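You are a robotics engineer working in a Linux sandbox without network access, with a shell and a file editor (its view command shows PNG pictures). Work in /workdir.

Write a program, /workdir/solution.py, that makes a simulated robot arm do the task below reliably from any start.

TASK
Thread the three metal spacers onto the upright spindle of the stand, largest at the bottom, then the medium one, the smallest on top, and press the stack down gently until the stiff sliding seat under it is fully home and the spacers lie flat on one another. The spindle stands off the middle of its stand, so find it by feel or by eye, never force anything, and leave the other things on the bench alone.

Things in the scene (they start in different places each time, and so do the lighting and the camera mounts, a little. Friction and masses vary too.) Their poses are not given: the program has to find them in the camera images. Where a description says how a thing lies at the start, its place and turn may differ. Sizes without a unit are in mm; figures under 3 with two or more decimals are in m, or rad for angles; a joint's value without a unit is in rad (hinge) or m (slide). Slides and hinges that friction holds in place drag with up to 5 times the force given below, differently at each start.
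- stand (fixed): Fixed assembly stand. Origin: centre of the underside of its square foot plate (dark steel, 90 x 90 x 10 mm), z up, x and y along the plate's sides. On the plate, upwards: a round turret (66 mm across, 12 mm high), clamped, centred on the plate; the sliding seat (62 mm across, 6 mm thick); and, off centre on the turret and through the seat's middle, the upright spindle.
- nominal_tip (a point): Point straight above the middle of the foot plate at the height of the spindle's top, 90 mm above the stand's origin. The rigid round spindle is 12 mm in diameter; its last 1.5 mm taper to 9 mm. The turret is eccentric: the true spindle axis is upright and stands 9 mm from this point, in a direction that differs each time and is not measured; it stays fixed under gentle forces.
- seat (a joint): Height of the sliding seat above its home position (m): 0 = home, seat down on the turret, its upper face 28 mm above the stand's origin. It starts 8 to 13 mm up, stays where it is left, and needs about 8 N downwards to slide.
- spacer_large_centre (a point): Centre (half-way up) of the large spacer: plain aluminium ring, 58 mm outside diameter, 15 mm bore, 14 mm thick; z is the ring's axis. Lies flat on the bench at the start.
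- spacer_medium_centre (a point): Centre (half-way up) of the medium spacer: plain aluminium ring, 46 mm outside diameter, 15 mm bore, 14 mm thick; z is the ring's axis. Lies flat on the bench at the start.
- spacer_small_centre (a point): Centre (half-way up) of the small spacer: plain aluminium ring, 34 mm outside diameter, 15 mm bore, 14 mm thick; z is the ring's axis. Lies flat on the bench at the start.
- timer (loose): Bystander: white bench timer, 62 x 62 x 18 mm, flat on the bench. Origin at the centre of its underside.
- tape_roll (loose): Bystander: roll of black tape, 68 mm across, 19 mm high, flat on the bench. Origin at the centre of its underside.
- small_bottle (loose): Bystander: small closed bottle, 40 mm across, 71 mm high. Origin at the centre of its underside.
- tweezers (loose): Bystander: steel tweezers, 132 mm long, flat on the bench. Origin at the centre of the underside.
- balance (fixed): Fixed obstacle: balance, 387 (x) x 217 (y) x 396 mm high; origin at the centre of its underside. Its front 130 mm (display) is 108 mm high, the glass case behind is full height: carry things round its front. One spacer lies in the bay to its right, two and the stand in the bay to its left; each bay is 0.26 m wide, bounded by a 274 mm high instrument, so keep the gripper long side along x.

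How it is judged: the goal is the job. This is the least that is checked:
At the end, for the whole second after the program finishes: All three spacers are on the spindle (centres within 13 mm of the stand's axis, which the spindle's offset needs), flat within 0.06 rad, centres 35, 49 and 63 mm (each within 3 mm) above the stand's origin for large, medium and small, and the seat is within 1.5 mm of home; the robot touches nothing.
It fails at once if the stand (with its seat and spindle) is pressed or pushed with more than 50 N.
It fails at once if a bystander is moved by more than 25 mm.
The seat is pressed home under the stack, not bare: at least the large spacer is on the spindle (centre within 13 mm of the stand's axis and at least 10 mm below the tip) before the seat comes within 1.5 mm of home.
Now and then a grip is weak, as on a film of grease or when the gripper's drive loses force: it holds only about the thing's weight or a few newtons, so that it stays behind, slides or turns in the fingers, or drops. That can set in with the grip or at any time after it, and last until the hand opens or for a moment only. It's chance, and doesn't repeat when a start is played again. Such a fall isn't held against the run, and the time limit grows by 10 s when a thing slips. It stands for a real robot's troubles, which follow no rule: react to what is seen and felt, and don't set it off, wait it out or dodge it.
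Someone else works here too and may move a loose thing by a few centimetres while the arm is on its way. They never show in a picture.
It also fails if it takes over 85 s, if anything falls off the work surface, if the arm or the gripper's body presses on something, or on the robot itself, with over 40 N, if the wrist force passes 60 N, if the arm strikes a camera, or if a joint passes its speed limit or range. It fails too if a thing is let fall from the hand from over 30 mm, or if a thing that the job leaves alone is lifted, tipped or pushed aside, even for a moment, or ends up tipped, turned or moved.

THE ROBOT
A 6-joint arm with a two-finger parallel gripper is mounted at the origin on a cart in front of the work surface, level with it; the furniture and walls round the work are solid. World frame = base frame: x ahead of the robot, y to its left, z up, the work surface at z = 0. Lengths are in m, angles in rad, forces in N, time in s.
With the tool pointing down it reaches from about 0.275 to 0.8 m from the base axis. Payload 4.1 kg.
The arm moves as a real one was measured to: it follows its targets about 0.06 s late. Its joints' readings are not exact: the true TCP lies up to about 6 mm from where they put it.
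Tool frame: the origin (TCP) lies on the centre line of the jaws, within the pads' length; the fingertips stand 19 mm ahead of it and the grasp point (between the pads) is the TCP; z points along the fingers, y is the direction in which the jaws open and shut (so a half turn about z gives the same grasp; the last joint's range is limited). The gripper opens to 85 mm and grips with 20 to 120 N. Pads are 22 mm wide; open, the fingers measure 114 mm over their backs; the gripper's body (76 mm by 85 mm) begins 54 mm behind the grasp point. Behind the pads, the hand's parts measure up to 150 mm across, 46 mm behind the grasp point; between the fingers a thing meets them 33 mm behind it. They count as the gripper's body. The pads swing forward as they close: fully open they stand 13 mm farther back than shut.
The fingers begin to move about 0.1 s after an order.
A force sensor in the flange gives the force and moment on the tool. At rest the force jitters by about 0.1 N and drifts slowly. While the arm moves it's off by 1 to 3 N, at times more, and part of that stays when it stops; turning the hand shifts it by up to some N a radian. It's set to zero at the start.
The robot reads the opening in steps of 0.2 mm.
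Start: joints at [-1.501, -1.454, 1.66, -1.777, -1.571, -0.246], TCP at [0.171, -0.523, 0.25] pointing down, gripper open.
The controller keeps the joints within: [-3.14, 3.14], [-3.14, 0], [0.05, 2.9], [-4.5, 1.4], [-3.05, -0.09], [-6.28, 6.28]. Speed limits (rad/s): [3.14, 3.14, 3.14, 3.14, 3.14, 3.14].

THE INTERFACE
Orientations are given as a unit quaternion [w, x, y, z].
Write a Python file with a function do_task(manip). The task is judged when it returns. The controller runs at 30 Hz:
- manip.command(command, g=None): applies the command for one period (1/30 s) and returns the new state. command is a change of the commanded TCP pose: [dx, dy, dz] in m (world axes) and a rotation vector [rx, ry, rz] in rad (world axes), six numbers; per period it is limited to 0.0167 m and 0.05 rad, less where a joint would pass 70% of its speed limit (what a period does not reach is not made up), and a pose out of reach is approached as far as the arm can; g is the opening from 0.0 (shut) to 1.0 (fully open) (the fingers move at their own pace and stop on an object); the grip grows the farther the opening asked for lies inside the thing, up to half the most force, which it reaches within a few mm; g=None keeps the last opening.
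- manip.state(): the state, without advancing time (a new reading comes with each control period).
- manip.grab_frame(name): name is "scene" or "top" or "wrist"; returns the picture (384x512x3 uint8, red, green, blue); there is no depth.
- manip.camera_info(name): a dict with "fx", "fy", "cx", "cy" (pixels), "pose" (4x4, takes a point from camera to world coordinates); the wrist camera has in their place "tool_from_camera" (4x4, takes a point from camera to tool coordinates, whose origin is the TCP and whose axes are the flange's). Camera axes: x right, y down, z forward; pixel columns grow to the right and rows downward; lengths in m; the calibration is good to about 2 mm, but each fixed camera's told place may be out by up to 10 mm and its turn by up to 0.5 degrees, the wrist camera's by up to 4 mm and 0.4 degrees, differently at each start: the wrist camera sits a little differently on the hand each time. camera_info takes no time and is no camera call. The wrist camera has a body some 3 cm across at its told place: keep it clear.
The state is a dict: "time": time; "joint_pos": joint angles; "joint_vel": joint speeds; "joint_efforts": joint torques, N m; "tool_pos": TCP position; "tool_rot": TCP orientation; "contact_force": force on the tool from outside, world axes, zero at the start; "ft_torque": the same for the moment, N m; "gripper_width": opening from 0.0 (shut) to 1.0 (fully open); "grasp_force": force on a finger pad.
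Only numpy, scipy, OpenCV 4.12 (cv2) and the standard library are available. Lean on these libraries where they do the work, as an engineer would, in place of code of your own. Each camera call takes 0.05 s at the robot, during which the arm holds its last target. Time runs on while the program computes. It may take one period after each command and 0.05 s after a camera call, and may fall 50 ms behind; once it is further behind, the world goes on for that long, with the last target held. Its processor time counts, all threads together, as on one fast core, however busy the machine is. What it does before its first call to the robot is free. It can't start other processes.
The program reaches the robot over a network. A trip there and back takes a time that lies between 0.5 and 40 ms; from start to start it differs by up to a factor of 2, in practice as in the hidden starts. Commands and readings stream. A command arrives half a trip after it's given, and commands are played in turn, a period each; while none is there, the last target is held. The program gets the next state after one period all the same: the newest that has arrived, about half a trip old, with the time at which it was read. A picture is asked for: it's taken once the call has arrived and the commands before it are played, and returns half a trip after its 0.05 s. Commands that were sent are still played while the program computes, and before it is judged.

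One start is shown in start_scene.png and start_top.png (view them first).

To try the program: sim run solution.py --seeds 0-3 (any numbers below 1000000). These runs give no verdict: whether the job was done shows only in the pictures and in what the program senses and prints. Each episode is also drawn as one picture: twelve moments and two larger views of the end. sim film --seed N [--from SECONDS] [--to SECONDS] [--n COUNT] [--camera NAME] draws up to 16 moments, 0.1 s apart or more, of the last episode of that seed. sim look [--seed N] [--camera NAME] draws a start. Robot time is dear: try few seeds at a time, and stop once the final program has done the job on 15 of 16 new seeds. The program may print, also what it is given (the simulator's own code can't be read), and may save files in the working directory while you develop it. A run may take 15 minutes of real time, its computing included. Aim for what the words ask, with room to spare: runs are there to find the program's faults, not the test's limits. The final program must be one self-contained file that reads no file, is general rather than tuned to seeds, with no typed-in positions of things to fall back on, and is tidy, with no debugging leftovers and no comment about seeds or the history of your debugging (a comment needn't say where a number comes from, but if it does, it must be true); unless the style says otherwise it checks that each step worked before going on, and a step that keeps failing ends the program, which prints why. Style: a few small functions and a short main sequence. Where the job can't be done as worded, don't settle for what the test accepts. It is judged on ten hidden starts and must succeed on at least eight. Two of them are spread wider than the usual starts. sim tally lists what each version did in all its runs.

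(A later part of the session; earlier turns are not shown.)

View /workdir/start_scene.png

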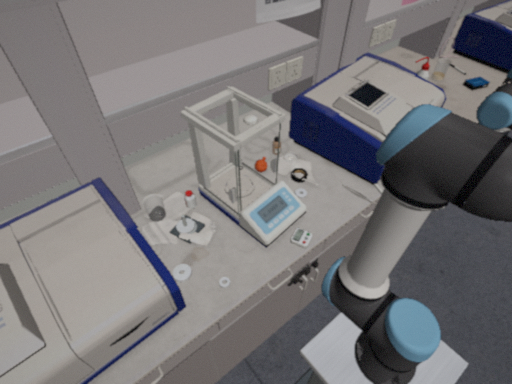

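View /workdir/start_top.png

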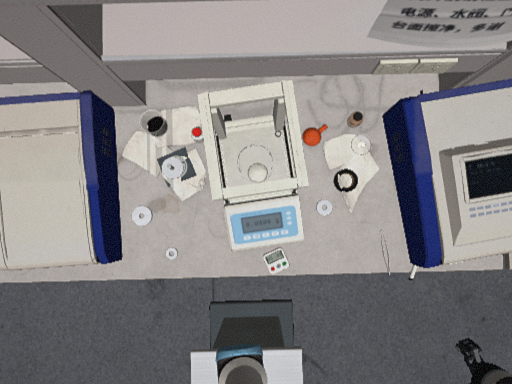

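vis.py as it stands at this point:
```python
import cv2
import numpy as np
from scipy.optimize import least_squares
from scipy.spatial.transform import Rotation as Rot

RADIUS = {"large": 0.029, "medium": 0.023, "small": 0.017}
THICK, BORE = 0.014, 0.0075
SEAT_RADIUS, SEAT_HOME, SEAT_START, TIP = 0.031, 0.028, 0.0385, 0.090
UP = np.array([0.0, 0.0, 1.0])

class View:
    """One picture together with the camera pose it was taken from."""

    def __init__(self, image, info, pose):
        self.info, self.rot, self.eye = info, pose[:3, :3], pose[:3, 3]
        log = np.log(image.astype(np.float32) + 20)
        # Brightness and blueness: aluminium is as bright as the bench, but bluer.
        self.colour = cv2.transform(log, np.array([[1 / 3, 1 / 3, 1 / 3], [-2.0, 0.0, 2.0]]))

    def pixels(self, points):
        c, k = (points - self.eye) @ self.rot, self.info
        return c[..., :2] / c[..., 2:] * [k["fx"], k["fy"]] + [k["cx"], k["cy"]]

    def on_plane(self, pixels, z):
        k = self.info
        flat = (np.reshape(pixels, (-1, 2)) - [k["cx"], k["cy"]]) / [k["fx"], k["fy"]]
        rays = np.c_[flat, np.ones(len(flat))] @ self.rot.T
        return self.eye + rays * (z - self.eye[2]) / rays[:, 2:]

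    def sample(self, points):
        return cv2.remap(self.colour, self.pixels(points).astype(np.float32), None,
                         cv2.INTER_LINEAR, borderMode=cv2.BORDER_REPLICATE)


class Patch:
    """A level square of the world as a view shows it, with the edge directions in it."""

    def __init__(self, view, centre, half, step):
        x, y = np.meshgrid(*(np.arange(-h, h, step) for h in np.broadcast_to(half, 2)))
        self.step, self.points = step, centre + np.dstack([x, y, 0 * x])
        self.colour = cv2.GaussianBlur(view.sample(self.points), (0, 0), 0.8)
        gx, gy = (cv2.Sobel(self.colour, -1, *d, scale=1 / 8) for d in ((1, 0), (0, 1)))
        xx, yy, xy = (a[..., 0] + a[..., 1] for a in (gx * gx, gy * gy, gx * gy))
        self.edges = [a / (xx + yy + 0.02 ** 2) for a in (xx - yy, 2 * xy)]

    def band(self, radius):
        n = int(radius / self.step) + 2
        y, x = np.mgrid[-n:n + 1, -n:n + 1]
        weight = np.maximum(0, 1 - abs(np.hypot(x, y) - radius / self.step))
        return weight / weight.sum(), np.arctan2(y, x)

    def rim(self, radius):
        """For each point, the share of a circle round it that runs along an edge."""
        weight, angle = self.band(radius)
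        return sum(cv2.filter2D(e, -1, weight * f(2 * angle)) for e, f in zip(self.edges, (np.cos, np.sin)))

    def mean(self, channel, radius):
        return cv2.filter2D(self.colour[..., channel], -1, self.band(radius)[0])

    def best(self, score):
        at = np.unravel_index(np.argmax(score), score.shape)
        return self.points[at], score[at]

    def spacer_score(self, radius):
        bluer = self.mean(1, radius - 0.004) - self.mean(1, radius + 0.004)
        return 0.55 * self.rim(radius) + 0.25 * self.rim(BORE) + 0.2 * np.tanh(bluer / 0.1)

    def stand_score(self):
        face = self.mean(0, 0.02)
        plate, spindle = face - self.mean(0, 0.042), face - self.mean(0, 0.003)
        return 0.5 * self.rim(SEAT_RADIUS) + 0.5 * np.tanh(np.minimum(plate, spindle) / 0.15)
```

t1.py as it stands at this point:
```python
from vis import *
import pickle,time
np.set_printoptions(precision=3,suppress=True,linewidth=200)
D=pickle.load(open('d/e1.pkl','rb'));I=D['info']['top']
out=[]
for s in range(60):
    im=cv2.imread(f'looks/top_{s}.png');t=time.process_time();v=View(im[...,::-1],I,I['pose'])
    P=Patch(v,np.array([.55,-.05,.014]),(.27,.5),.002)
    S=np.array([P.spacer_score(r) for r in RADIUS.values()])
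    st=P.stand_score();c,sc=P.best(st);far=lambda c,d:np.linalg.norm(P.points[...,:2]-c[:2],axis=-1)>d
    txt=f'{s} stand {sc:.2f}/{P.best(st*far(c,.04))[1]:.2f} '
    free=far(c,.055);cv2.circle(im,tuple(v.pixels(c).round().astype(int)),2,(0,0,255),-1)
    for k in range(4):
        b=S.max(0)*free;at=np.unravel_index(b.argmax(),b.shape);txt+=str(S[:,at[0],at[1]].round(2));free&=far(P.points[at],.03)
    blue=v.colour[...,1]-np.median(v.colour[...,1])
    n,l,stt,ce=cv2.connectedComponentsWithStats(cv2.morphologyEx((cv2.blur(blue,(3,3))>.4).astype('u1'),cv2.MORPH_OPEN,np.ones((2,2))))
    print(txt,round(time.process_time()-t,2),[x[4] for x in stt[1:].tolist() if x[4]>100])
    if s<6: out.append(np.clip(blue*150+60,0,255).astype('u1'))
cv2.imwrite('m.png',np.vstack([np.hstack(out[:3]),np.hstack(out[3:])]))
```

```bash
cd /workdir; cat > solution.py <<'E'
"""Thread three spacers onto the stand's spindle and press the seat home.

The top camera maps the bench. The wrist camera measures the seat, which is concentric with the
spindle, and the spacer in the hand, so that its mounting error cancels. Heights are found by touch.
A pose is (x, y, z, yaw, tilt) of the TCP. The tilt is about the jaws' axis: it leans the wrist away
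from the balance while the spacer stays level.
"""
from itertools import product

import cv2
import numpy as np
from scipy.ndimage import gaussian_filter1d, uniform_filter1d
from scipy.optimize import least_squares
from scipy.spatial.transform import Rotation as Rot

RADIUS = {"large": 0.029, "medium": 0.023, "small": 0.017}
THICK, BORE = 0.014, 0.0075
SEAT_RADIUS, SEAT_START, TIP = 0.031, 0.0385, 0.090
TAPE_RADIUS = 0.034
DT = 1 / 30
CARRY = 0.135   # TCP height at which a held spacer clears the spindle
MARGIN = 0.02   # clearance aimed for between the robot and the furniture
UP = np.array([0.0, 0.0, 1.0])


class Failure(Exception):
    """The job cannot go on."""


class Retry(Exception):
    """This try at a spacer went wrong."""


# ---------------------------------------------------------------- seeing

class View:
    """One picture together with the camera pose it was taken from."""

    def __init__(self, image, info, pose):
        self.rot, self.eye = pose[:3, :3], pose[:3, 3]
        self.focal, self.middle = [info["fx"], info["fy"]], [info["cx"], info["cy"]]
        # Two channels, brightness and blueness: aluminium is as bright as the bench, but bluer.
        self.colour = cv2.transform(np.log(image.astype(np.float32) + 20),
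                                    np.array([[1 / 3, 1 / 3, 1 / 3], [-2, 0, 2]]))

    def sample(self, points):
        c = (points - self.eye) @ self.rot
        pixels = c[..., :2] / c[..., 2:] * self.focal + self.middle
        return cv2.remap(self.colour, pixels.astype(np.float32), None, cv2.INTER_LINEAR,
                         borderMode=cv2.BORDER_REPLICATE)

    def on_plane(self, pixels, z):
        rays = np.c_[(pixels - self.middle) / self.focal, np.ones(len(pixels))] @ self.rot.T
        return self.eye + rays * (z - self.eye[2]) / rays[:, 2:]

    def outlines(self, mask, z, least_area):
        """Outlines of the mask's blobs on the level plane z, largest first."""
        found, _ = cv2.findContours(mask.astype(np.uint8), cv2.RETR_EXTERNAL, cv2.CHAIN_APPROX_NONE)
        found = sorted((c for c in found if cv2.contourArea(c) > least_area), key=cv2.contourArea)
        return [self.on_plane(c[:, 0], z)[:, :2].astype(np.float32) for c in found[::-1]]


class Patch:
    """A level rectangle of the world as a view shows it, searched for round things."""

    def __init__(self, view, centre, half, step):
        x, y = np.meshgrid(*(np.arange(-h, h, step) for h in np.broadcast_to(half, 2)))
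        self.step, self.points = step, centre + np.dstack([x, y, 0 * x])
        self.colour = cv2.GaussianBlur(view.sample(self.points), (0, 0), 0.8)
        gx, gy = (cv2.Sobel(self.colour, -1, *d, scale=1 / 8) for d in ((1, 0), (0, 1)))
        xx, yy, xy = (a[..., 0] + a[..., 1] for a in (gx * gx, gy * gy, gx * gy))
        self.edges = [a / (xx + yy + 0.02 ** 2) for a in (xx - yy, 2 * xy)]

    def around(self, values, radius, weight=np.ones_like):
        """For each point, the mean of the values on a circle round it."""
        n = int(radius / self.step) + 2
        y, x = np.mgrid[-n:n + 1, -n:n + 1]
        band = np.maximum(0, 1 - abs(np.hypot(x, y) - radius / self.step))
        return cv2.filter2D(values, -1, band / band.sum() * weight(2 * np.arctan2(y, x)))

    def rim(self, radius):
        """For each point, the share of a circle round it that runs along an edge."""
        return self.around(self.edges[0], radius, np.cos) + self.around(self.edges[1], radius, np.sin)

    def distance(self, point):
        return np.hypot(self.points[..., 0] - point[0], self.points[..., 1] - point[1])

    def best(self, score):
        at = np.unravel_index(np.argmax(score), score.shape)
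        return self.points[at].copy(), score[at]

    def spacer_score(self, radius):
        bright, blue = self.colour[..., 0], self.colour[..., 1]
        inside, outside = radius - 0.004, radius + 0.004
        bluer = np.tanh((self.around(blue, inside) - self.around(blue, outside)) / 0.06)
        darker = np.maximum(0, self.around(bright, outside) - self.around(bright, inside) - 0.1)
        return 0.55 * self.rim(radius) + 0.25 * self.rim(BORE) + 0.2 * bluer - 2 * darker

    def tape_score(self):
        darker = self.around(self.colour[..., 0], 0.041) - self.around(self.colour[..., 0], 0.029)
        return self.rim(TAPE_RADIUS) * np.clip(darker / 0.7, 0, 1)

    def stand_score(self):
        spindle, seat, plate = (self.around(self.colour[..., 0], r) for r in (0.003, 0.02, 0.042))
        return 0.5 * self.rim(SEAT_RADIUS) + 0.5 * np.tanh((seat - np.maximum(plate, spindle)) / 0.1)


def rim_points(view, centre, normal, radius, reach, face, outward):
    """Points near a circle where the colour of a face ends, going outward (1) or inward (-1)."""
    angle = np.linspace(0, 2 * np.pi, int(radius / 0.0003), endpoint=False)
    spokes = np.c_[np.cos(angle), np.sin(angle), 0 * angle]
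    spokes = Rot.from_rotvec(np.cross(UP, normal)).apply(spokes)
    radii = radius + outward * np.arange(-reach - 0.001, reach, 0.0001)
    points = centre + spokes[:, None] * radii[:, None]
    colour = view.sample(points)
    slope = np.linalg.norm(gaussian_filter1d(colour, 3, axis=1, order=1), axis=2)[:, 10:]
    on_face = 1 / (1 + (np.linalg.norm(gaussian_filter1d(colour, 2, axis=1) - face, axis=2) / 0.15) ** 4)
    return points[np.arange(len(points)), 10 + np.argmax(slope * on_face[:, :-10], axis=1)]


def fit_face(view, guess, radius, bored=True, level=True):
    """Fit the upper face of a disc of known size: its centre, its normal and the share of rim seen."""
    angle = np.linspace(0, 2 * np.pi, 48)
    face = np.median(view.sample(guess + (radius - 0.005) * np.dstack([np.cos(angle), np.sin(angle), 0 * angle]))[0], 0)
    circles = [(radius, 1), (BORE, -1)] if bored else [(radius, 1)]

    def plane(p):
        return guess + p[:3], UP if level else Rot.from_rotvec([p[3], p[4], 0]).apply(UP)

    def misfit(p, rays, radii):
        centre, normal = plane(p)
        hits = view.eye + rays * ((centre - view.eye) @ normal / (rays @ normal))[:, None]
        return (np.linalg.norm(hits - centre, axis=1) - radii) * 1000

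    p = np.zeros(3 if level else 5)
    for reach in (0.003, 0.002, 0.001):
        rims = [rim_points(view, *plane(p), r, reach, face, side) for r, side in circles]
        radii = np.repeat([r for r, _ in circles], [len(rim) for rim in rims])
        fit = least_squares(misfit, p, loss="cauchy", f_scale=0.3, x_scale="jac", ftol=1e-4, max_nfev=20,
                            args=(np.vstack(rims) - view.eye, radii))
        p = fit.x
    return *plane(p), np.mean(abs(fit.fun) < 0.4)


# ---------------------------------------------------------------- the bench and the room on it

def rotation(pose):
    pose = np.asarray(pose)
    return Rot.from_euler("ZYX", np.stack([pose[..., 3], -pose[..., 4], np.pi + 0 * pose[..., 3]], -1))


def fingertip(width):
    """How far the fingertips stand ahead of the TCP at an opening; the pads swing on an arc."""
    return 0.019 - 0.057 * (0.995 - np.sqrt(1 - (width / 0.114 - 0.105) ** 2))


def grip_pose(point, yaw, tilt, width):
    """The pose with the pads astride a point and their lowest corner level with it."""
    corner = rotation([0, 0, 0, yaw, tilt]).apply([-0.011, 0, fingertip(width)])
    inset = max(0.011 - 0.013 * tilt, 0.004) * np.array([np.cos(yaw), np.sin(yaw), 0])
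    return np.r_[point - corner - inset, yaw, tilt]


def at_height(pose, z):
    return np.r_[pose[:2], z, pose[3:]]


def robot_spheres(poses, width, camera):
    """Centres and radii of spheres that cover the hand, its camera, the wrist and the forearm's end."""
    tip, knuckle = fingertip(width), 0.044 + 0.13 * width
    finger = [(width / 2 + 0.005, tip - 0.008, 0.011), (width / 2 + 0.007, tip - 0.026, 0.012),
              (width / 2 + 0.011, tip - 0.046, 0.017), (knuckle, tip - 0.065, 0.02), (knuckle - 0.008, -0.085, 0.02)]
    hand = np.array([(0, side * y, z, r) for y, z, r in finger for side in (-1, 1)] + [(*camera, 0.024)]
                    + [(0, 0, z, 0.043) for z in np.linspace(-0.085, -0.275, 6)])
    rot = rotation(poses).as_matrix()
    wrist = poses[:, :3] - 0.254 * rot[:, :, 2]
    pan = np.arctan2(wrist[:, 1], wrist[:, 0]) - np.arcsin(np.minimum(0.133 / np.hypot(*wrist.T[:2]), 1))
    left = np.c_[-np.sin(pan), np.cos(pan), 0 * pan]
    back = np.cross(left, rot[:, :, 2])
    back /= np.linalg.norm(back, axis=1, keepdims=True)
    arm = [(0.05, 0, 0.043), (0.115, 0, 0.048), (0.1, 0.05, 0.043), (0.1, 0.1, 0.043), (0.1, 0.15, 0.052)]
    centres = np.concatenate([poses[:, None, :3] + hand[:, :3] @ rot.transpose(0, 2, 1),
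                              np.stack([wrist + b * back - s * left for b, s, _ in arm], 1)], 1)
    return centres, np.r_[hand[:, 3], [r for _, _, r in arm]]


class Box:
    """An upright block on the bench, given by the middle of its front edge and its heading."""

    def __init__(self, front, along, length, width, height):
        self.axes = np.array([along, [-along[1], along[0]]])
        self.front, self.centre = front, front + along * length / 2
        self.half, self.height = np.array([length, width]) / 2, height

    def local(self, points):
        return (points[..., :2] - self.centre) @ self.axes.T

    def distance(self, points):
        out = abs(self.local(points)) - self.half
        out = np.array([out[..., 0], out[..., 1], points[..., 2] - self.height])
        return np.linalg.norm(np.maximum(out, 0), axis=0) + np.minimum(out.max(0), 0)


def find_furniture(view):
    """The balance's display and case, from its pale blue panel, and the two dark blue instruments."""
    bright, blue = cv2.split(cv2.blur(view.colour, (3, 3)))
    pale = bright > np.percentile(bright, 75) - 0.35
    blue = blue - np.median(blue[pale])
    panels = [cv2.minAreaRect(o) for o in view.outlines(pale & (blue > 0.35), 0.07, 500)]
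    panels = [p for p in panels if abs(max(p[1]) - 0.185) < 0.03 and abs(min(p[1]) - 0.09) < 0.025]
    if not panels:
        raise Failure("the balance is not in the top picture")
    turn = np.radians((panels[0][2] + 45) % 90 - 45)
    along = np.array([np.cos(turn), np.sin(turn)])
    front = panels[0][0] - 0.057 * along
    boxes = [Box(front, along, 0.13, 0.217, 0.108), Box(front + 0.13 * along, along, 0.257, 0.217, 0.396)]
    for side in (1, -1):
        flanks = [o for o in view.outlines(~pale & (blue > 0.55), 0, 800) if side * (o[:, 1].mean() - front[1]) > 0.3]
        if not flanks:
            raise Failure("an instrument beside the bays is not in the top picture")
        hull = cv2.convexHull(np.vstack(flanks))[:, 0]
        inner = hull[np.argsort(side * hull[:, 1])]
        near, far = (inner[abs(inner[:, 0] - x) < 0.07][0] for x in (hull[:, 0].min(), hull[:, 0].max() - 0.05))
        heading = (far - near) / np.linalg.norm(far - near)
        corner = near - heading * (near[0] - hull[:, 0].min())
        boxes.append(Box(corner + side * 0.2 * np.array([-heading[1], heading[0]]), heading, 0.5, 0.4, 0.274))
    return boxes


class Bench:
    """What stands where: the furniture, the stand, the loose spacers and the bystanders near them."""

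    def __init__(self, view, camera):
        self.camera, self.boxes = camera, find_furniture(view)
        patch, (left, right) = self.bays(view)
        stand, score = patch.best(patch.stand_score() * left)
        if score < 0.4:
            raise Failure("the stand is not in the top picture")
        self.seat = stand + (view.eye - stand) * (SEAT_START - THICK) / (view.eye[2] - THICK)
        self.metal = np.median(patch.colour[abs(patch.distance(stand) - 0.02) < 0.005], axis=0)
        self.tape = patch.best(patch.tape_score() * (left | right))[0]
        self.bottles = []
        self.spacers = {}
        self.find_spacers(patch, (left | right) & (patch.distance(stand) > 0.055), list(RADIUS))

    def bays(self, view):
        """The bench between the instruments, and masks of the bays left and right of the balance."""
        display, _, left, right = self.boxes
        patch = Patch(view, np.r_[display.front + [0.1, 0], THICK], (0.24, 0.46), 0.002)
        ahead, side = display.local(patch.points).transpose(2, 0, 1)
        free = (left.distance(patch.points) > 0.015) & (right.distance(patch.points) > 0.015)
        free &= ((abs(side) > 0.12) | (ahead < -0.07)) & (patch.distance([0, 0]) < 0.78)
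        return patch, (free & (side > 0), free & (side <= 0))

    def find_spacers(self, patch, allowed, names):
        """Find the named spacers in the top picture, clearest first; they have the seat's colour."""
        metal = np.exp(-0.5 * (((patch.colour - self.metal) / [0.15, 0.08]) ** 2).sum(2))
        scores = {name: 0.7 * patch.spacer_score(RADIUS[name]) + 0.3 * (
            patch.around(metal, RADIUS[name] - 0.004) - patch.around(metal, RADIUS[name] + 0.004)) for name in names}
        while scores:
            name = max(scores, key=lambda n: (scores[n] * allowed).max())
            self.spacers[name], score = patch.best(scores.pop(name) * allowed)
            if score < 0.3:
                raise Failure(f"the {name} spacer is not in the top picture")
            allowed = allowed & (patch.distance(self.spacers[name]) > RADIUS[name] + 0.012)

    def bay_middle(self, y):
        display, _, left, right = self.boxes
        side, wall = (1, left) if y > display.centre[1] else (-1, right)
        return (display.centre[1] + wall.centre[1] + side * (display.half[1] - wall.half[1])) / 2

    def cylinders(self, but):
        """Small things as (centre, radius, height), leaving out the one that is being worked on."""
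        things = [(p, RADIUS[name], THICK) for name, p in self.spacers.items() if name != but]
        things += [(self.tape, TAPE_RADIUS, 0.019)] + [(p, 0.022, 0.071) for p in self.bottles]
        if but != "stand":
            things += [(self.seat, 0.055, 0.01), (self.seat, 0.035, 0.041), (self.seat, 0.006, TIP)]
        return things

    def clearance(self, poses, width, but=None):
        """Least distance from the robot to anything, per pose; small things need half the margin."""
        centres, radii = robot_spheres(np.atleast_2d(poses), width, self.camera)
        gaps = [box.distance(centres) - radii for box in self.boxes]
        for centre, radius, height in self.cylinders(but):
            aside = np.hypot(centres[..., 0] - centre[0], centres[..., 1] - centre[1]) - radius
            gaps.append(2 * (np.maximum(aside, centres[..., 2] - height) - radii))
        return np.min(gaps, axis=(0, 2))

    def attitude(self, point, width, tilts, yaw_now, but):
        """The yaw and tilt for going straight down to a point: roomy, upright, jaws along x."""
        options = np.array(list(product(np.radians(np.arange(-140, 141, 10)), tilts)))
        low = np.array([grip_pose(point, yaw, tilt, width) for yaw, tilt in options])
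        room = np.min([self.clearance(low + [0, 0, z, 0, 0], width, but) for z in (0, 0.04, 0.09)], axis=0)
        yaw, tilt = options.T
        cost = 400 * np.maximum(0, MARGIN - room) + 3 * tilt + abs(np.cos(yaw)) + 0.25 * abs(yaw - yaw_now)
        best = np.argmin(cost)
        if room[best] < -0.004:
            raise Failure(f"no room for the hand at the {but}")
        return options[best]

    def route(self, start, goal, width):
        """The quickest roomy path: direct, or by the middle of a bay, or round the balance's front."""
        lane = self.boxes[0].front[0] - 0.02

        def exits(p):
            places = product({p[0], min(p[0], lane), min(p[0], lane - 0.04)}, {p[1], self.bay_middle(p[1])})
            return [np.r_[x, y, max(p[2], z), p[3:]] for (x, y), z in product(places, (0, 0.2))]

        paths = sorted((np.array([start, a, b, goal]) for a, b in product(exits(start), exits(goal))),
                       key=lambda path: leg_times(path).sum())
        wanted = min(MARGIN, *self.clearance([start, goal], width)) - 0.002
        for slack, path in product((0, 0.008), paths):
            if self.clearance(trajectory(path)[::3], width).min() > wanted - slack:
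                return path[1:]
        raise Failure("no free path for the arm")


# ---------------------------------------------------------------- moving

def leg_times(path):
    legs = np.diff(path, axis=0)
    return np.linalg.norm(legs / [0.42, 0.42, 0.3, 1.4, 0.9], axis=1) + 1e-6


def trajectory(path):
    """One pose per period along the path, with the start, the corners and the stop smoothed."""
    times = np.r_[0, np.cumsum(leg_times(path))]
    ticks = np.arange(-5 * DT, times[-1] + 6 * DT, DT)
    poses = np.array([np.interp(ticks, times, column) for column in path.T]).T
    return uniform_filter1d(uniform_filter1d(poses, 9, axis=0, mode="nearest"), 3, axis=0, mode="nearest")[1:]


class Arm:
    """The robot, with a record of the commanded pose."""

    def __init__(self, manip):
        self.manip, self.state = manip, manip.state()
        self.wrist = manip.camera_info("wrist")
        self.top = manip.camera_info("top")
        self.top_pose = np.array(self.top["pose"])
        self.pose = self.measured()
        self.holding = None

    def tool(self):
        frame = np.eye(4)
        frame[:3, :3] = Rot.from_quat(np.roll(self.state["tool_rot"], -1)).as_matrix()
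        frame[:3, 3] = self.state["tool_pos"]
        return frame

    def measured(self):
        x = self.tool()[:3, 0]
        return np.r_[self.state["tool_pos"], np.arctan2(x[1], x[0]), np.arcsin(x[2])]

    def width(self):
        return 0.085 * self.state["gripper_width"]

    def step(self, pose, opening=None):
        """Command a pose for one period and return the force on the tool."""
        turn = (rotation(pose) * rotation(self.pose).inv()).as_rotvec()
        self.state = self.manip.command(np.r_[pose[:3] - self.pose[:3], turn], opening)
        self.pose = np.array(pose)
        return np.array(self.state["contact_force"])

    def rest(self, periods):
        """Stand still and return the force at the end."""
        return np.mean([self.step(self.pose) for _ in range(periods)][-3:], axis=0)

    def dropped(self):
        return self.holding is not None and self.width() < 2 * RADIUS[self.holding] - 0.005

    def move(self, *path):
        """Follow a path of poses; brake along it if the spacer leaves the hand."""
        poses = trajectory(np.array([self.pose, *path]))
        index, pace = 0.0, 1.0
        while index < len(poses) and pace > 0:
            self.step(np.array([np.interp(index, range(len(poses)), column) for column in poses.T]))
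            pace -= 0.125 * self.dropped()
            index += pace
        if self.dropped():
            raise Retry("it fell from the hand")

    def rise(self, z=CARRY):
        if self.pose[2] < z - 0.001:
            self.move(at_height(self.pose, z))

    def travel(self, bench, goal):
        self.move(*bench.route(self.pose, goal, self.width()))
        self.rest(4)
        if abs(self.measured() - goal).max() > 0.004:
            self.rest(4)
            self.pose = self.measured()
            self.move(goal)
            self.rest(4)

    def jaws(self, width, wait=True):
        self.step(self.pose, min(width / 0.085, 1.0))
        widths = []
        while wait and len(widths) < 40 and (len(widths) < 7 or np.ptp(widths[-3:]) > 0.0003):
            self.step(self.pose)
            widths.append(self.width())

    def look(self):
        image = self.manip.grab_frame("wrist")
        self.step(self.pose)
        return View(image, self.wrist, self.tool() @ self.wrist["tool_from_camera"])

    def top_picture(self):
        return np.mean([self.manip.grab_frame("top") for _ in range(3)], axis=0)

    def feel_down(self, z, speed, limit=4.0):
        """Go down to z, giving way to side forces; stop and return True on meeting something."""
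        zero = self.rest(5)
        force, pace = np.zeros(3), 0.0
        while self.pose[2] > z and not self.dropped():
            pace = min(speed, pace + 0.25 * DT)
            force = 0.4 * force + 0.6 * (self.step(self.pose + np.r_[give_way(force), -pace * DT, 0, 0]) - zero)
            if force[2] > limit:
                self.step(at_height(self.pose, self.measured()[2]))
                return True
        return False


def give_way(force):
    """The sideways step that eases a side force."""
    return np.clip(2e-5 * (force[:2] - np.clip(force[:2], -2.5, 2.5)), -0.0002, 0.0002)


# ---------------------------------------------------------------- the job

def measure_seat(view, guess, reach):
    patch = Patch(view, guess, reach + 0.04, 0.001)
    centre, _ = patch.best(patch.rim(SEAT_RADIUS) * (patch.distance(guess) < reach))
    centre, _, share = fit_face(view, centre, SEAT_RADIUS, bored=False)
    if share < 0.6 or abs(centre[2] - SEAT_START) > 0.02:
        raise Failure("the wrist camera cannot make out the seat")
    return centre


def survey(arm):
    """Map the bench, align the map with the arm by the stand, and measure the seat from close by."""
    image, camera = arm.top_picture(), arm.wrist["tool_from_camera"][:3, 3]
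    bench = Bench(View(image, arm.top, arm.top_pose), camera)
    arm.travel(bench, np.r_[bench.seat[0] - 0.01, bench.bay_middle(bench.seat[1]), 0.22, 0, 0])
    view = arm.look()
    seat = measure_seat(view, bench.seat, 0.04)
    arm.top_pose[:2, 3] += seat[:2] - bench.seat[:2]
    bench = Bench(View(image, arm.top, arm.top_pose), camera)
    yaw, tilt = bench.attitude(at_height(seat, SEAT_START), 0.068, np.radians(np.arange(0, 36, 5)), 0, "stand")
    bench.above = at_height(grip_pose(seat, yaw, tilt, 0.046), CARRY)
    arm.travel(bench, bench.above)
    bench.seat = measure_seat(arm.look(), seat, 0.015)
    return bench


def sight_spacer(arm, bench, name, reach):
    """Update the spacer's place, and its neighbours', from a wrist picture; False if it is not seen."""
    view, guess = arm.look(), bench.spacers[name]
    patch = Patch(view, guess, reach + 0.05, 0.0012)
    off_spindle = patch.distance(bench.seat) > 0.02
    centre, score = patch.best(patch.spacer_score(RADIUS[name]) * (patch.distance(guess) < reach) * off_spindle)
    centre, _, share = fit_face(view, centre, RADIUS[name])
    if score < 0.35 or share < 0.45 or centre[2] < -0.005:
        return False
    bench.spacers[name] = centre
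    for other in set(bench.spacers) - {name}:
        place, score = patch.best(patch.spacer_score(RADIUS[other]) * (patch.distance(centre) > 0.03) * off_spindle)
        if score > 0.7:
            bench.spacers[other] = place
    place, score = patch.best(patch.tape_score())
    if score > 0.7:
        bench.tape = place
    return True


def search_bench(arm, bench, name):
    """Draw the arm back out of the top camera's way and look for a lost spacer."""
    arm.travel(bench, np.r_[bench.boxes[0].front[0] - 0.13, bench.bay_middle(arm.pose[1]), 0.17, arm.pose[3], 0])
    patch, (left, right) = bench.bays(View(arm.top_picture(), arm.top, arm.top_pose))
    allowed = (left | right | (bench.boxes[0].distance(patch.points) < 0.015)) & (patch.distance(bench.seat) > 0.02)
    bench.find_spacers(patch, allowed, list(bench.spacers))


def pick(arm, bench, name):
    """Line up over the spacer, feel for the bench, close the jaws just above it and lift."""
    size = 2 * RADIUS[name]
    opening, tilt = size + 0.018, bench.above[4]
    arm.jaws(opening, wait=False)

    def over(z):
        foot = bench.spacers[name] - THICK * UP
        yaw, _ = bench.attitude(foot, opening, [tilt], (arm.pose[3] + bench.above[3]) / 2, name)
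        return grip_pose(foot + z * UP, yaw, tilt, size)

    arm.travel(bench, over(0.12))
    if not sight_spacer(arm, bench, name, 0.08):
        search_bench(arm, bench, name)
        arm.travel(bench, over(0.12))
        if not sight_spacer(arm, bench, name, 0.08):
            raise Retry("the wrist camera does not see it")
    low, aim = over(0.035), bench.spacers[name]
    if np.linalg.norm(low[:2] - arm.pose[:2]) > 0.012 or abs(low[3] - arm.pose[3]) > 0.2:
        arm.travel(bench, at_height(low, max(arm.pose[2], low[2])))
    arm.move(low)
    arm.rest(3)
    if not sight_spacer(arm, bench, name, 0.05) or np.linalg.norm((bench.spacers[name] - aim)[:2]) > 0.012:
        raise Retry("it has been moved")
    foot = bench.spacers[name] - THICK * UP
    swing = (fingertip(size) - fingertip(opening)) * np.cos(tilt)
    down = grip_pose(foot - swing * UP, low[3], tilt, size)
    if np.linalg.norm(down[:2] - low[:2]) > 0.003:
        arm.move(at_height(down, low[2]))
    arm.move(at_height(down, down[2] + 0.008))
    if not arm.feel_down(down[2] - 0.012, 0.015):
        raise Retry("the fingers found no bench beside it")
    arm.move(at_height(arm.pose, arm.pose[2] + swing + 0.0025))
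    arm.jaws(0)
    if abs(arm.width() - size) > 0.004:
        raise Retry("the jaws did not close on its sides")
    arm.holding, grasp = name, arm.pose
    offset = rotation(grasp).inv().apply(bench.spacers[name] - grasp[:3])
    arm.rise(max(CARRY, grasp[2] + 0.04))
    return offset


def held_offset(arm, name, offset):
    """Where the lower mouth of the held spacer's bore is, from the TCP; None if it is not level."""
    view = arm.look()
    tcp = arm.measured()[:3]
    guess = tcp + rotation(arm.pose).apply(offset)
    patch = Patch(view, guess, 0.05, 0.001)
    centre, _ = patch.best((patch.rim(RADIUS[name]) + patch.rim(BORE)) * (patch.distance(guess) < 0.015))
    centre, normal, share = fit_face(view, centre, RADIUS[name], level=False)
    if share < 0.5 or normal[2] < np.cos(0.15):
        return None
    return centre - THICK * normal - tcp


def thread(arm, bench, name, offset):
    """Carry the spacer to the spindle and slide it down onto the stack."""
    arm.travel(bench, bench.above)
    mouth = held_offset(arm, name, offset)
    if mouth is None:
        raise Retry("it has turned in the fingers")
    tip = bench.seat + (TIP - SEAT_START) * UP
    nudges = [0] + [r * np.exp(2j * np.pi * k / n) for r, n in ((0.003, 6), (0.006, 10)) for k in range(n)]
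    for nudge in nudges:
        entry = np.r_[tip - mouth + [nudge.real, nudge.imag, 0], bench.above[3:]]
        arm.move(at_height(entry, entry[2] + 0.006))
        if not arm.feel_down(entry[2] - 0.008, 0.015):
            break
        arm.rise(entry[2] + 0.006)
    else:
        raise Retry("its bore does not find the spindle")
    landing = bench.seat[2] + THICK * list(RADIUS).index(name) - mouth[2]
    palm_stop = tip[2] - 0.029
    if arm.feel_down(max(landing + 0.004, palm_stop), 0.04, limit=6.0):
        raise Retry("it jams on the spindle")
    arm.feel_down(max(landing - 0.015, palm_stop), 0.01)


def press(arm):
    zero = arm.rest(5)
    force = np.zeros(3)
    for _ in range(400):
        force = arm.step(arm.pose + np.r_[give_way(force), -0.002 * DT, 0, 0]) - zero
        if force[2] > 36:
            break
    arm.rest(10)
    arm.move(at_height(arm.pose, arm.pose[2] + 0.002))


def release(arm, name):
    arm.holding = None
    arm.jaws(2 * RADIUS[name] + 0.01)
    arm.rise()


def do_task(manip):
    cv2.setNumThreads(1)
    arm = Arm(manip)
    bench = survey(arm)
    for name in RADIUS:
        offset = pick(arm, bench, name)
        thread(arm, bench, name, offset)
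        del bench.spacers[name]
        if name == "small":
            press(arm)
        release(arm, name)
        arm.rest(3)
        arm.look()
E
cat > t2.py <<'E'
from solution import *
import pickle,time,sys
cv2.setNumThreads(1)
np.set_printoptions(precision=3,suppress=True,linewidth=220)
D=pickle.load(open('d/e1.pkl','rb'));I=D['info']['top'];cam=D['info']['wrist']['tool_from_camera'][:3,3]
im0=D['shots'][0][1][...,::-1].copy();sift=cv2.SIFT_create(contrastThreshold=.01);k0,d0=sift.detectAndCompute(im0,None)
out=[]
for s in range(int(sys.argv[1]),int(sys.argv[2])):
    im=cv2.imread(f'looks/top_{s}.png');k,d=sift.detectAndCompute(im,None)
    ms=[a for a,b in cv2.BFMatcher().knnMatch(d,d0,2) if a.distance<.7*b.distance]
    A,_=cv2.estimateAffinePartial2D(np.array([k0[a.trainIdx].pt for a in ms]),np.array([k[a.queryIdx].pt for a in ms]))
    sc=np.hypot(*A[:,0]);c=A@[I['cx'],I['cy'],1];J=dict(fx=I['fx']*sc,fy=I['fy']*sc,cx=c[0],cy=c[1]);T=I['pose'].copy();T[:3,:3]=T[:3,:3]@Rot.from_euler('z',-np.arctan2(A[1,0],A[0,0])).as_matrix()
    v=View(im[...,::-1],J,T);txt=f'{s} '
    def px(p): c=(p-v.eye)@v.rot;return tuple(((c[:2]/c[2]*v.focal+v.middle)*8).round().astype(int))
    try:
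        t=time.process_time();b=Bench(v,cam);txt+='%.2fs '%(time.process_time()-t)
        for B in b.boxes: cv2.polylines(im,[np.array([px(np.r_[B.centre+(B.half*q)@B.axes,.396*(B.height>.3)]) for q in([1,1],[1,-1],[-1,-1],[-1,1])])],True,(0,255,0),1,cv2.LINE_AA,3)
        for n,p in b.spacers.items(): cv2.circle(im,px(p),int(RADIUS[n]*355*8+20),dict(large=(0,0,255),medium=(0,160,0),small=(255,0,0))[n],1,cv2.LINE_AA,3)
        cv2.circle(im,px(b.seat),30,(255,0,255),-1,cv2.LINE_AA,3);cv2.circle(im,px(b.tape),30,(0,255,255),-1,cv2.LINE_AA,3)
        t=time.process_time()
        yaw,tilt=b.attitude(b.seat,.068,np.radians(np.arange(0,36,5)),0,'stand');g=grip_pose(b.seat,yaw,tilt,.068);ab=at_height(g,CARRY)
        txt+=f'{b.seat[:2]} y{np.degrees(yaw):.0f} t{np.degrees(tilt):.0f} c{b.clearance(g,.068,"stand")[0]*1e3:.0f} {time.process_time()-t:.2f}s'
        for n in RADIUS:
            w=2*RADIUS[n]+.018;f=b.spacers[n]-THICK*UP;y,_=b.attitude(f,w,[tilt],yaw,n);g=grip_pose(f,y,tilt,w)
            txt+=f' | y{np.degrees(y):.0f} c{b.clearance(g,w,n)[0]*1e3:.0f}';t=time.process_time()
            r=b.route(ab,at_height(g,CARRY),w);txt+=f' T{leg_times(np.array([ab,*r])).sum():.1f} z{r[:,2].max():.2f} {time.process_time()-t:.2f}s'
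    except Exception as e: txt+=' !! '+repr(e)
    print(txt);out.append(im[70:300,90:440])
while len(out)%6: out.append(out[0]*0)
cv2.imwrite('m.png',np.vstack([np.hstack(out[i:i+6]) for i in range(0,len(out),6)]))
E
OMP_NUM_THREADS=1 python3 t2.py 0 60
```

View /workdir/m.png

```text
0 0.27s [0.599 0.24 ] y-70 t15 c21 0.01s | y-90 c37 T0.5 z0.14 0.00s | y-90 c53 T1.8 z0.20 0.02s | y-90 c28 T0.5 z0.14 0.00s
1 0.27s [0.689 0.189] y20 t30 c27 0.01s | y90 c36 T2.0 z0.20 0.02s | y-90 c25 T1.4 z0.14 0.00s | y80 c41 T0.9 z0.14 0.00s
2 0.25s [0.623 0.167] y40 t10 c21 0.01s | y-110 c17 T2.2 z0.14 0.01s | y90 c40 T0.7 z0.14 0.00s | y90 c44 T1.9 z0.20 0.02s
3 0.23s [0.629 0.216] y40 t15 c21 0.01s | y90 c40 T1.8 z0.20 0.01s | y90 c39 T0.7 z0.14 0.00s | y50 c20 T0.3 z0.14 0.00s
4 0.24s [0.584 0.146] y90 t0 c28 0.01s | y90 c3 T0.4 z0.14 0.00s | y70 c21 T1.9 z0.20 0.04s | y-90 c25 T2.3 z0.14 0.00s
5 0.25s [0.51  0.271] y-90 t0 c57 0.01s | y-100 c24 T0.3 z0.14 0.00s | y-100 c22 T0.4 z0.14 0.00s | y-90 c17 T1.6 z0.20 0.02s
6 0.22s [0.641 0.238] y-60 t20 c22 0.01s | y-90 c45 T2.2 z0.20 0.03s | y-90 c32 T0.6 z0.14 0.00s | y90 c26 T1.9 z0.14 0.00s
7 0.24s [0.609 0.274] y-60 t10 c22 0.01s | y-90 c67 T0.6 z0.14 0.00s | y50 c21 T1.6 z0.14 0.00s | y-90 c54 T1.9 z0.20 0.02s
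8 0.25s [0.57  0.205] y-90 t0 c20 0.01s | y-90 c31 T1.5 z0.20 0.02s | y-120 c22 T0.5 z0.14 0.00s | y-90 c91 T0.5 z0.14 0.00s
9 0.24s [0.645 0.194] y30 t20 c33 0.01s | y-90 c50 T2.6 z0.20 0.03s | y-90 c43 T1.5 z0.14 0.00s | y90 c39 T0.8 z0.14 0.00s
10 0.25s [0.602 0.159] y70 t5 c20 0.01s | y90 c50 T0.5 z0.14 0.00s | y-90 c15 T2.9 z0.20 0.03s | y-110 c19 T2.5 z0.14 0.01s
11 0.26s [0.655 0.189] y30 t20 c28 0.01s | y90 c28 T0.9 z0.14 0.00s | y80 c23 T0.7 z0.14 0.00s | y70 c21 T1.9 z0.20 0.02s
12 0.26s [0.481 0.225] y-90 t0 c78 0.01s | y-100 c11 T0.3 z0.14 0.00s | y-90 c44 T1.4 z0.20 0.01s | y-90 c13 T0.2 z0.14 0.00s
13 0.24s [0.656 0.17 ] y-10 t20 c21 0.01s | y-90 c54 T1.1 z0.14 0.00s | y60 c16 T1.0 z0.14 0.00s | y-90 c64 T2.2 z0.20 0.02s
14 0.24s [0.659 0.173] y0 t20 c22 0.01s | y-90 c36 T1.3 z0.14 0.00s | y-90 c23 T1.4 z0.14 0.01s | y-90 c53 T2.2 z0.20 0.02s
15 0.24s [0.649 0.182] y30 t20 c21 0.01s | y-90 c31 T1.5 z0.14 0.00s | y90 c49 T1.0 z0.14 0.00s !! Failure('no room for the hand at the small')
16 0.23s [0.613 0.239] y50 t15 c23 0.01s | y90 c41 T0.6 z0.14 0.00s | y50 c-2 T0.5 z0.14 0.00s | y90 c44 T1.7 z0.20 0.01s
17 0.25s [0.59  0.183] y80 t5 c20 0.01s | y90 c23 T0.3 z0.14 0.00s | y90 c28 T1.8 z0.20 0.01s | y90 c48 T0.5 z0.14 0.00s
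18 0.25s [0.549 0.151] y90 t0 c41 0.01s | y-90 c20 T2.3 z0.14 0.00s | y90 c18 T0.3 z0.14 0.00s | y90 c70 T1.5 z0.20 0.01s
19 0.25s [0.511 0.24 ] y-90 t0 c64 0.01s | y-90 c20 T1.6 z0.20 0.02s | y-110 c24 T0.4 z0.14 0.00s | y-90 c38 T0.3 z0.14 0.00s
20 0.26s [0.561 0.126] y-80 t30 c28 0.01s | y-90 c28 T0.4 z0.14 0.00s | y-20 c30 T0.8 z0.14 0.00s | y-80 c25 T1.3 z0.20 0.01s
21 0.25s [0.673 0.215] y20 t25 c20 0.01s | y-90 c29 T1.4 z0.14 0.00s | y80 c22 T2.3 z0.20 0.04s | y70 c22 T0.9 z0.14 0.00s
22 0.27s [0.63  0.155] y-30 t20 c21 0.02s | y-90 c45 T0.8 z0.14 0.00s | y90 c26 T2.6 z0.20 0.03s | y90 c32 T1.5 z0.14 0.00s
23 0.25s [0.549 0.3  ] y-90 t0 c30 0.01s | y-90 c20 T1.8 z0.20 0.02s | y-100 c24 T0.5 z0.14 0.00s | y-90 c47 T0.3 z0.14 0.00s
24 0.25s [0.65  0.251] y-80 t15 c19 0.01s | y90 c22 T3.2 z0.20 0.04s | y50 c12 T1.9 z0.14 0.00s | y-90 c44 T0.8 z0.20 0.01s
25 0.28s [0.603 0.248] y-90 t15 c24 0.02s | y-90 c24 T1.7 z0.20 0.02s | y-110 c27 T0.4 z0.14 0.00s | y-90 c63 T0.5 z0.14 0.00s
26 0.27s [0.563 0.22 ] y-90 t0 c22 0.01s | y-90 c30 T1.5 z0.20 0.01s | y-90 c34 T0.3 z0.14 0.00s | y-90 c-4 T0.4 z0.14 0.00s
27 0.26s [0.624 0.227] y-90 t20 c21 0.01s | y-90 c42 T0.4 z0.14 0.00s | y-90 c22 T1.8 z0.20 0.02s | y-90 c30 T0.5 z0.14 0.00s
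28 0.24s [0.593 0.146] y90 t0 c18 0.01s | y90 c38 T0.3 z0.14 0.00s | y90 c71 T1.6 z0.20 0.01s | y-90 c54 T2.3 z0.14 0.00s
29 0.25s [0.567 0.159] y90 t0 c41 0.01s | y90 c20 T0.3 z0.14 0.00s | y-90 c37 T2.3 z0.14 0.00s | y-90 c26 T2.9 z0.20 0.02s
30 0.27s [0.595 0.138] y90 t0 c19 0.01s | y90 c64 T0.4 z0.14 0.00s | y-90 c22 T2.3 z0.14 0.00s | y100 c22 T1.4 z0.20 0.01s
31 0.26s [0.633 0.136] y-50 t30 c23 0.01s | y-90 c66 T1.9 z0.20 0.01s | y-90 c56 T0.6 z0.14 0.00s | y90 c68 T1.9 z0.14 0.00s
32 0.26s [0.582 0.155] y90 t0 c26 0.01s | y90 c55 T1.6 z0.20 0.01s | y90 c25 T0.4 z0.14 0.00s !! Failure('no room for the hand at the small')
33 0.25s [0.607 0.256] y-60 t15 c21 0.01s | y-90 c53 T0.6 z0.14 0.00s | y-60 c21 T0.3 z0.14 0.00s | y90 c43 T2.7 z0.20 0.02s
34 0.24s [0.584 0.298] y-90 t5 c32 0.01s | y60 c6 T2.6 z0.20 0.01s | y-90 c55 T0.3 z0.14 0.00s | y-110 c16 T0.7 z0.20 0.00s
35 0.23s [0.636 0.162] y-20 t15 c24 0.01s | y-90 c33 T1.0 z0.14 0.00s | y-90 c70 T2.0 z0.20 0.01s | y-90 c37 T1.0 z0.14 0.00s
36 0.22s [0.619 0.169] y40 t10 c24 0.01s | y90 c56 T1.8 z0.20 0.01s | y-90 c34 T1.8 z0.14 0.00s | y90 c68 T0.8 z0.14 0.00s
37 0.22s [0.632 0.243] y-50 t20 c24 0.01s | y-90 c57 T0.6 z0.14 0.00s | y-90 c32 T0.8 z0.14 0.00s | y-90 c52 T2.0 z0.20 0.02s
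38 0.24s [0.506 0.123] y-90 t0 c21 0.01s | y-90 c57 T0.3 z0.14 0.00s | y-90 c63 T1.3 z0.20 0.01s | y-90 c53 T0.4 z0.14 0.00s
39 0.23s [0.665 0.198] y30 t25 c26 0.01s | y60 c28 T0.5 z0.14 0.00s | y-80 c21 T2.6 z0.20 0.03s | y90 c63 T1.0 z0.14 0.00s
40 0.24s [0.64  0.221] y50 t20 c26 0.01s | y-90 c25 T1.9 z0.14 0.00s | y90 c60 T1.8 z0.20 0.02s | y90 c47 T0.7 z0.14 0.00s
41 0.24s [0.67  0.192] y30 t25 c21 0.01s | y90 c31 T1.0 z0.14 0.00s | y90 c51 T1.9 z0.20 0.01s | y90 c20 T1.1 z0.20 0.01s
42 0.26s [0.5   0.235] y-90 t0 c47 0.01s | y90 c11 T2.3 z0.14 0.00s | y-130 c22 T0.5 z0.14 0.00s | y-90 c31 T1.6 z0.20 0.02s
43 0.25s [0.572 0.14 ] y90 t0 c27 0.01s | y90 c52 T1.6 z0.20 0.01s | y60 c24 T0.6 z0.14 0.00s | y90 c30 T0.3 z0.14 0.00s
44 0.23s [0.659 0.194] y30 t20 c22 0.01s | y-90 c38 T1.5 z0.14 0.00s | y90 c51 T0.9 z0.14 0.00s | y90 c53 T1.9 z0.20 0.02s
45 0.23s [0.594 0.206] y80 t10 c20 0.01s | y90 c41 T2.0 z0.20 0.03s | y80 c28 T0.3 z0.14 0.00s | y50 c12 T0.5 z0.14 0.00s
46 0.24s [0.545 0.153] y90 t0 c43 0.01s | y70 c24 T0.4 z0.14 0.00s | y90 c17 T0.3 z0.14 0.00s | y90 c24 T1.3 z0.20 0.01s
47 0.24s [0.606 0.189] y70 t10 c21 0.01s | y90 c76 T0.5 z0.14 0.00s | y60 c26 T0.5 z0.14 0.00s | y10 c-2 T1.6 z0.20 0.01s
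48 0.26s [0.64  0.205] y40 t20 c33 0.01s | y-90 c34 T2.7 z0.20 0.02s | y90 c37 T0.8 z0.14 0.00s | y-90 c31 T1.9 z0.14 0.00s
49 0.25s [0.606 0.282] y-40 t10 c21 0.01s | y-90 c43 T2.3 z0.20 0.04s | y-90 c32 T0.8 z0.14 0.00s | y-90 c32 T0.7 z0.14 0.00s
50 0.23s [0.602 0.161] y60 t5 c22 0.01s | y100 c20 T1.6 z0.20 0.01s | y90 c27 T0.6 z0.14 0.00s | y90 c26 T0.5 z0.14 0.00s
51 0.23s [0.582 0.257] y-80 t10 c21 0.01s | y-90 c32 T0.4 z0.14 0.00s | y-90 c56 T1.8 z0.20 0.02s | y-90 c27 T0.3 z0.14 0.00s
52 0.25s [0.534 0.225] y-90 t0 c46 0.01s !! Failure('no room for the hand at the large')
53 0.24s [0.583 0.24 ] y70 t10 c26 0.01s | y70 c21 T0.2 z0.14 0.00s | y120 c19 T2.0 z0.20 0.03s | y50 c11 T0.4 z0.14 0.00s
54 0.24s [0.664 0.187] y0 t25 c30 0.01s | y60 c26 T1.8 z0.20 0.01s | y-90 c37 T1.2 z0.14 0.00s | y-90 c25 T1.3 z0.14 0.00s
55 0.25s [0.627 0.153] y-40 t20 c20 0.01s | y-90 c52 T1.8 z0.20 0.02s | y-90 c36 T0.9 z0.14 0.00s | y90 c32 T1.7 z0.14 0.00s
56 0.24s [0.652 0.146] y-30 t30 c21 0.01s | y90 c49 T1.6 z0.14 0.00s | y50 c23 T2.0 z0.20 0.01s | y-90 c40 T0.9 z0.14 0.00s
57 0.25s [0.656 0.209] y30 t20 c21 0.01s | y90 c34 T2.0 z0.20 0.02s | y50 c19 T0.7 z0.14 0.00s | y-90 c37 T1.6 z0.14 0.00s
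58 0.24s [0.66  0.272] y-90 t10 c21 0.01s | y-110 c17 T1.0 z0.20 0.01s | y-90 c68 T0.8 z0.20 0.01s | y-90 c54 T2.1 z0.20 0.03s
59 0.25s [0.639 0.133] y-50 t35 c24 0.01s | y90 c53 T1.8 z0.14 0.00s | y-90 c43 T0.7 z0.14 0.00s | y-90 c77 T1.9 z0.20 0.01s
```

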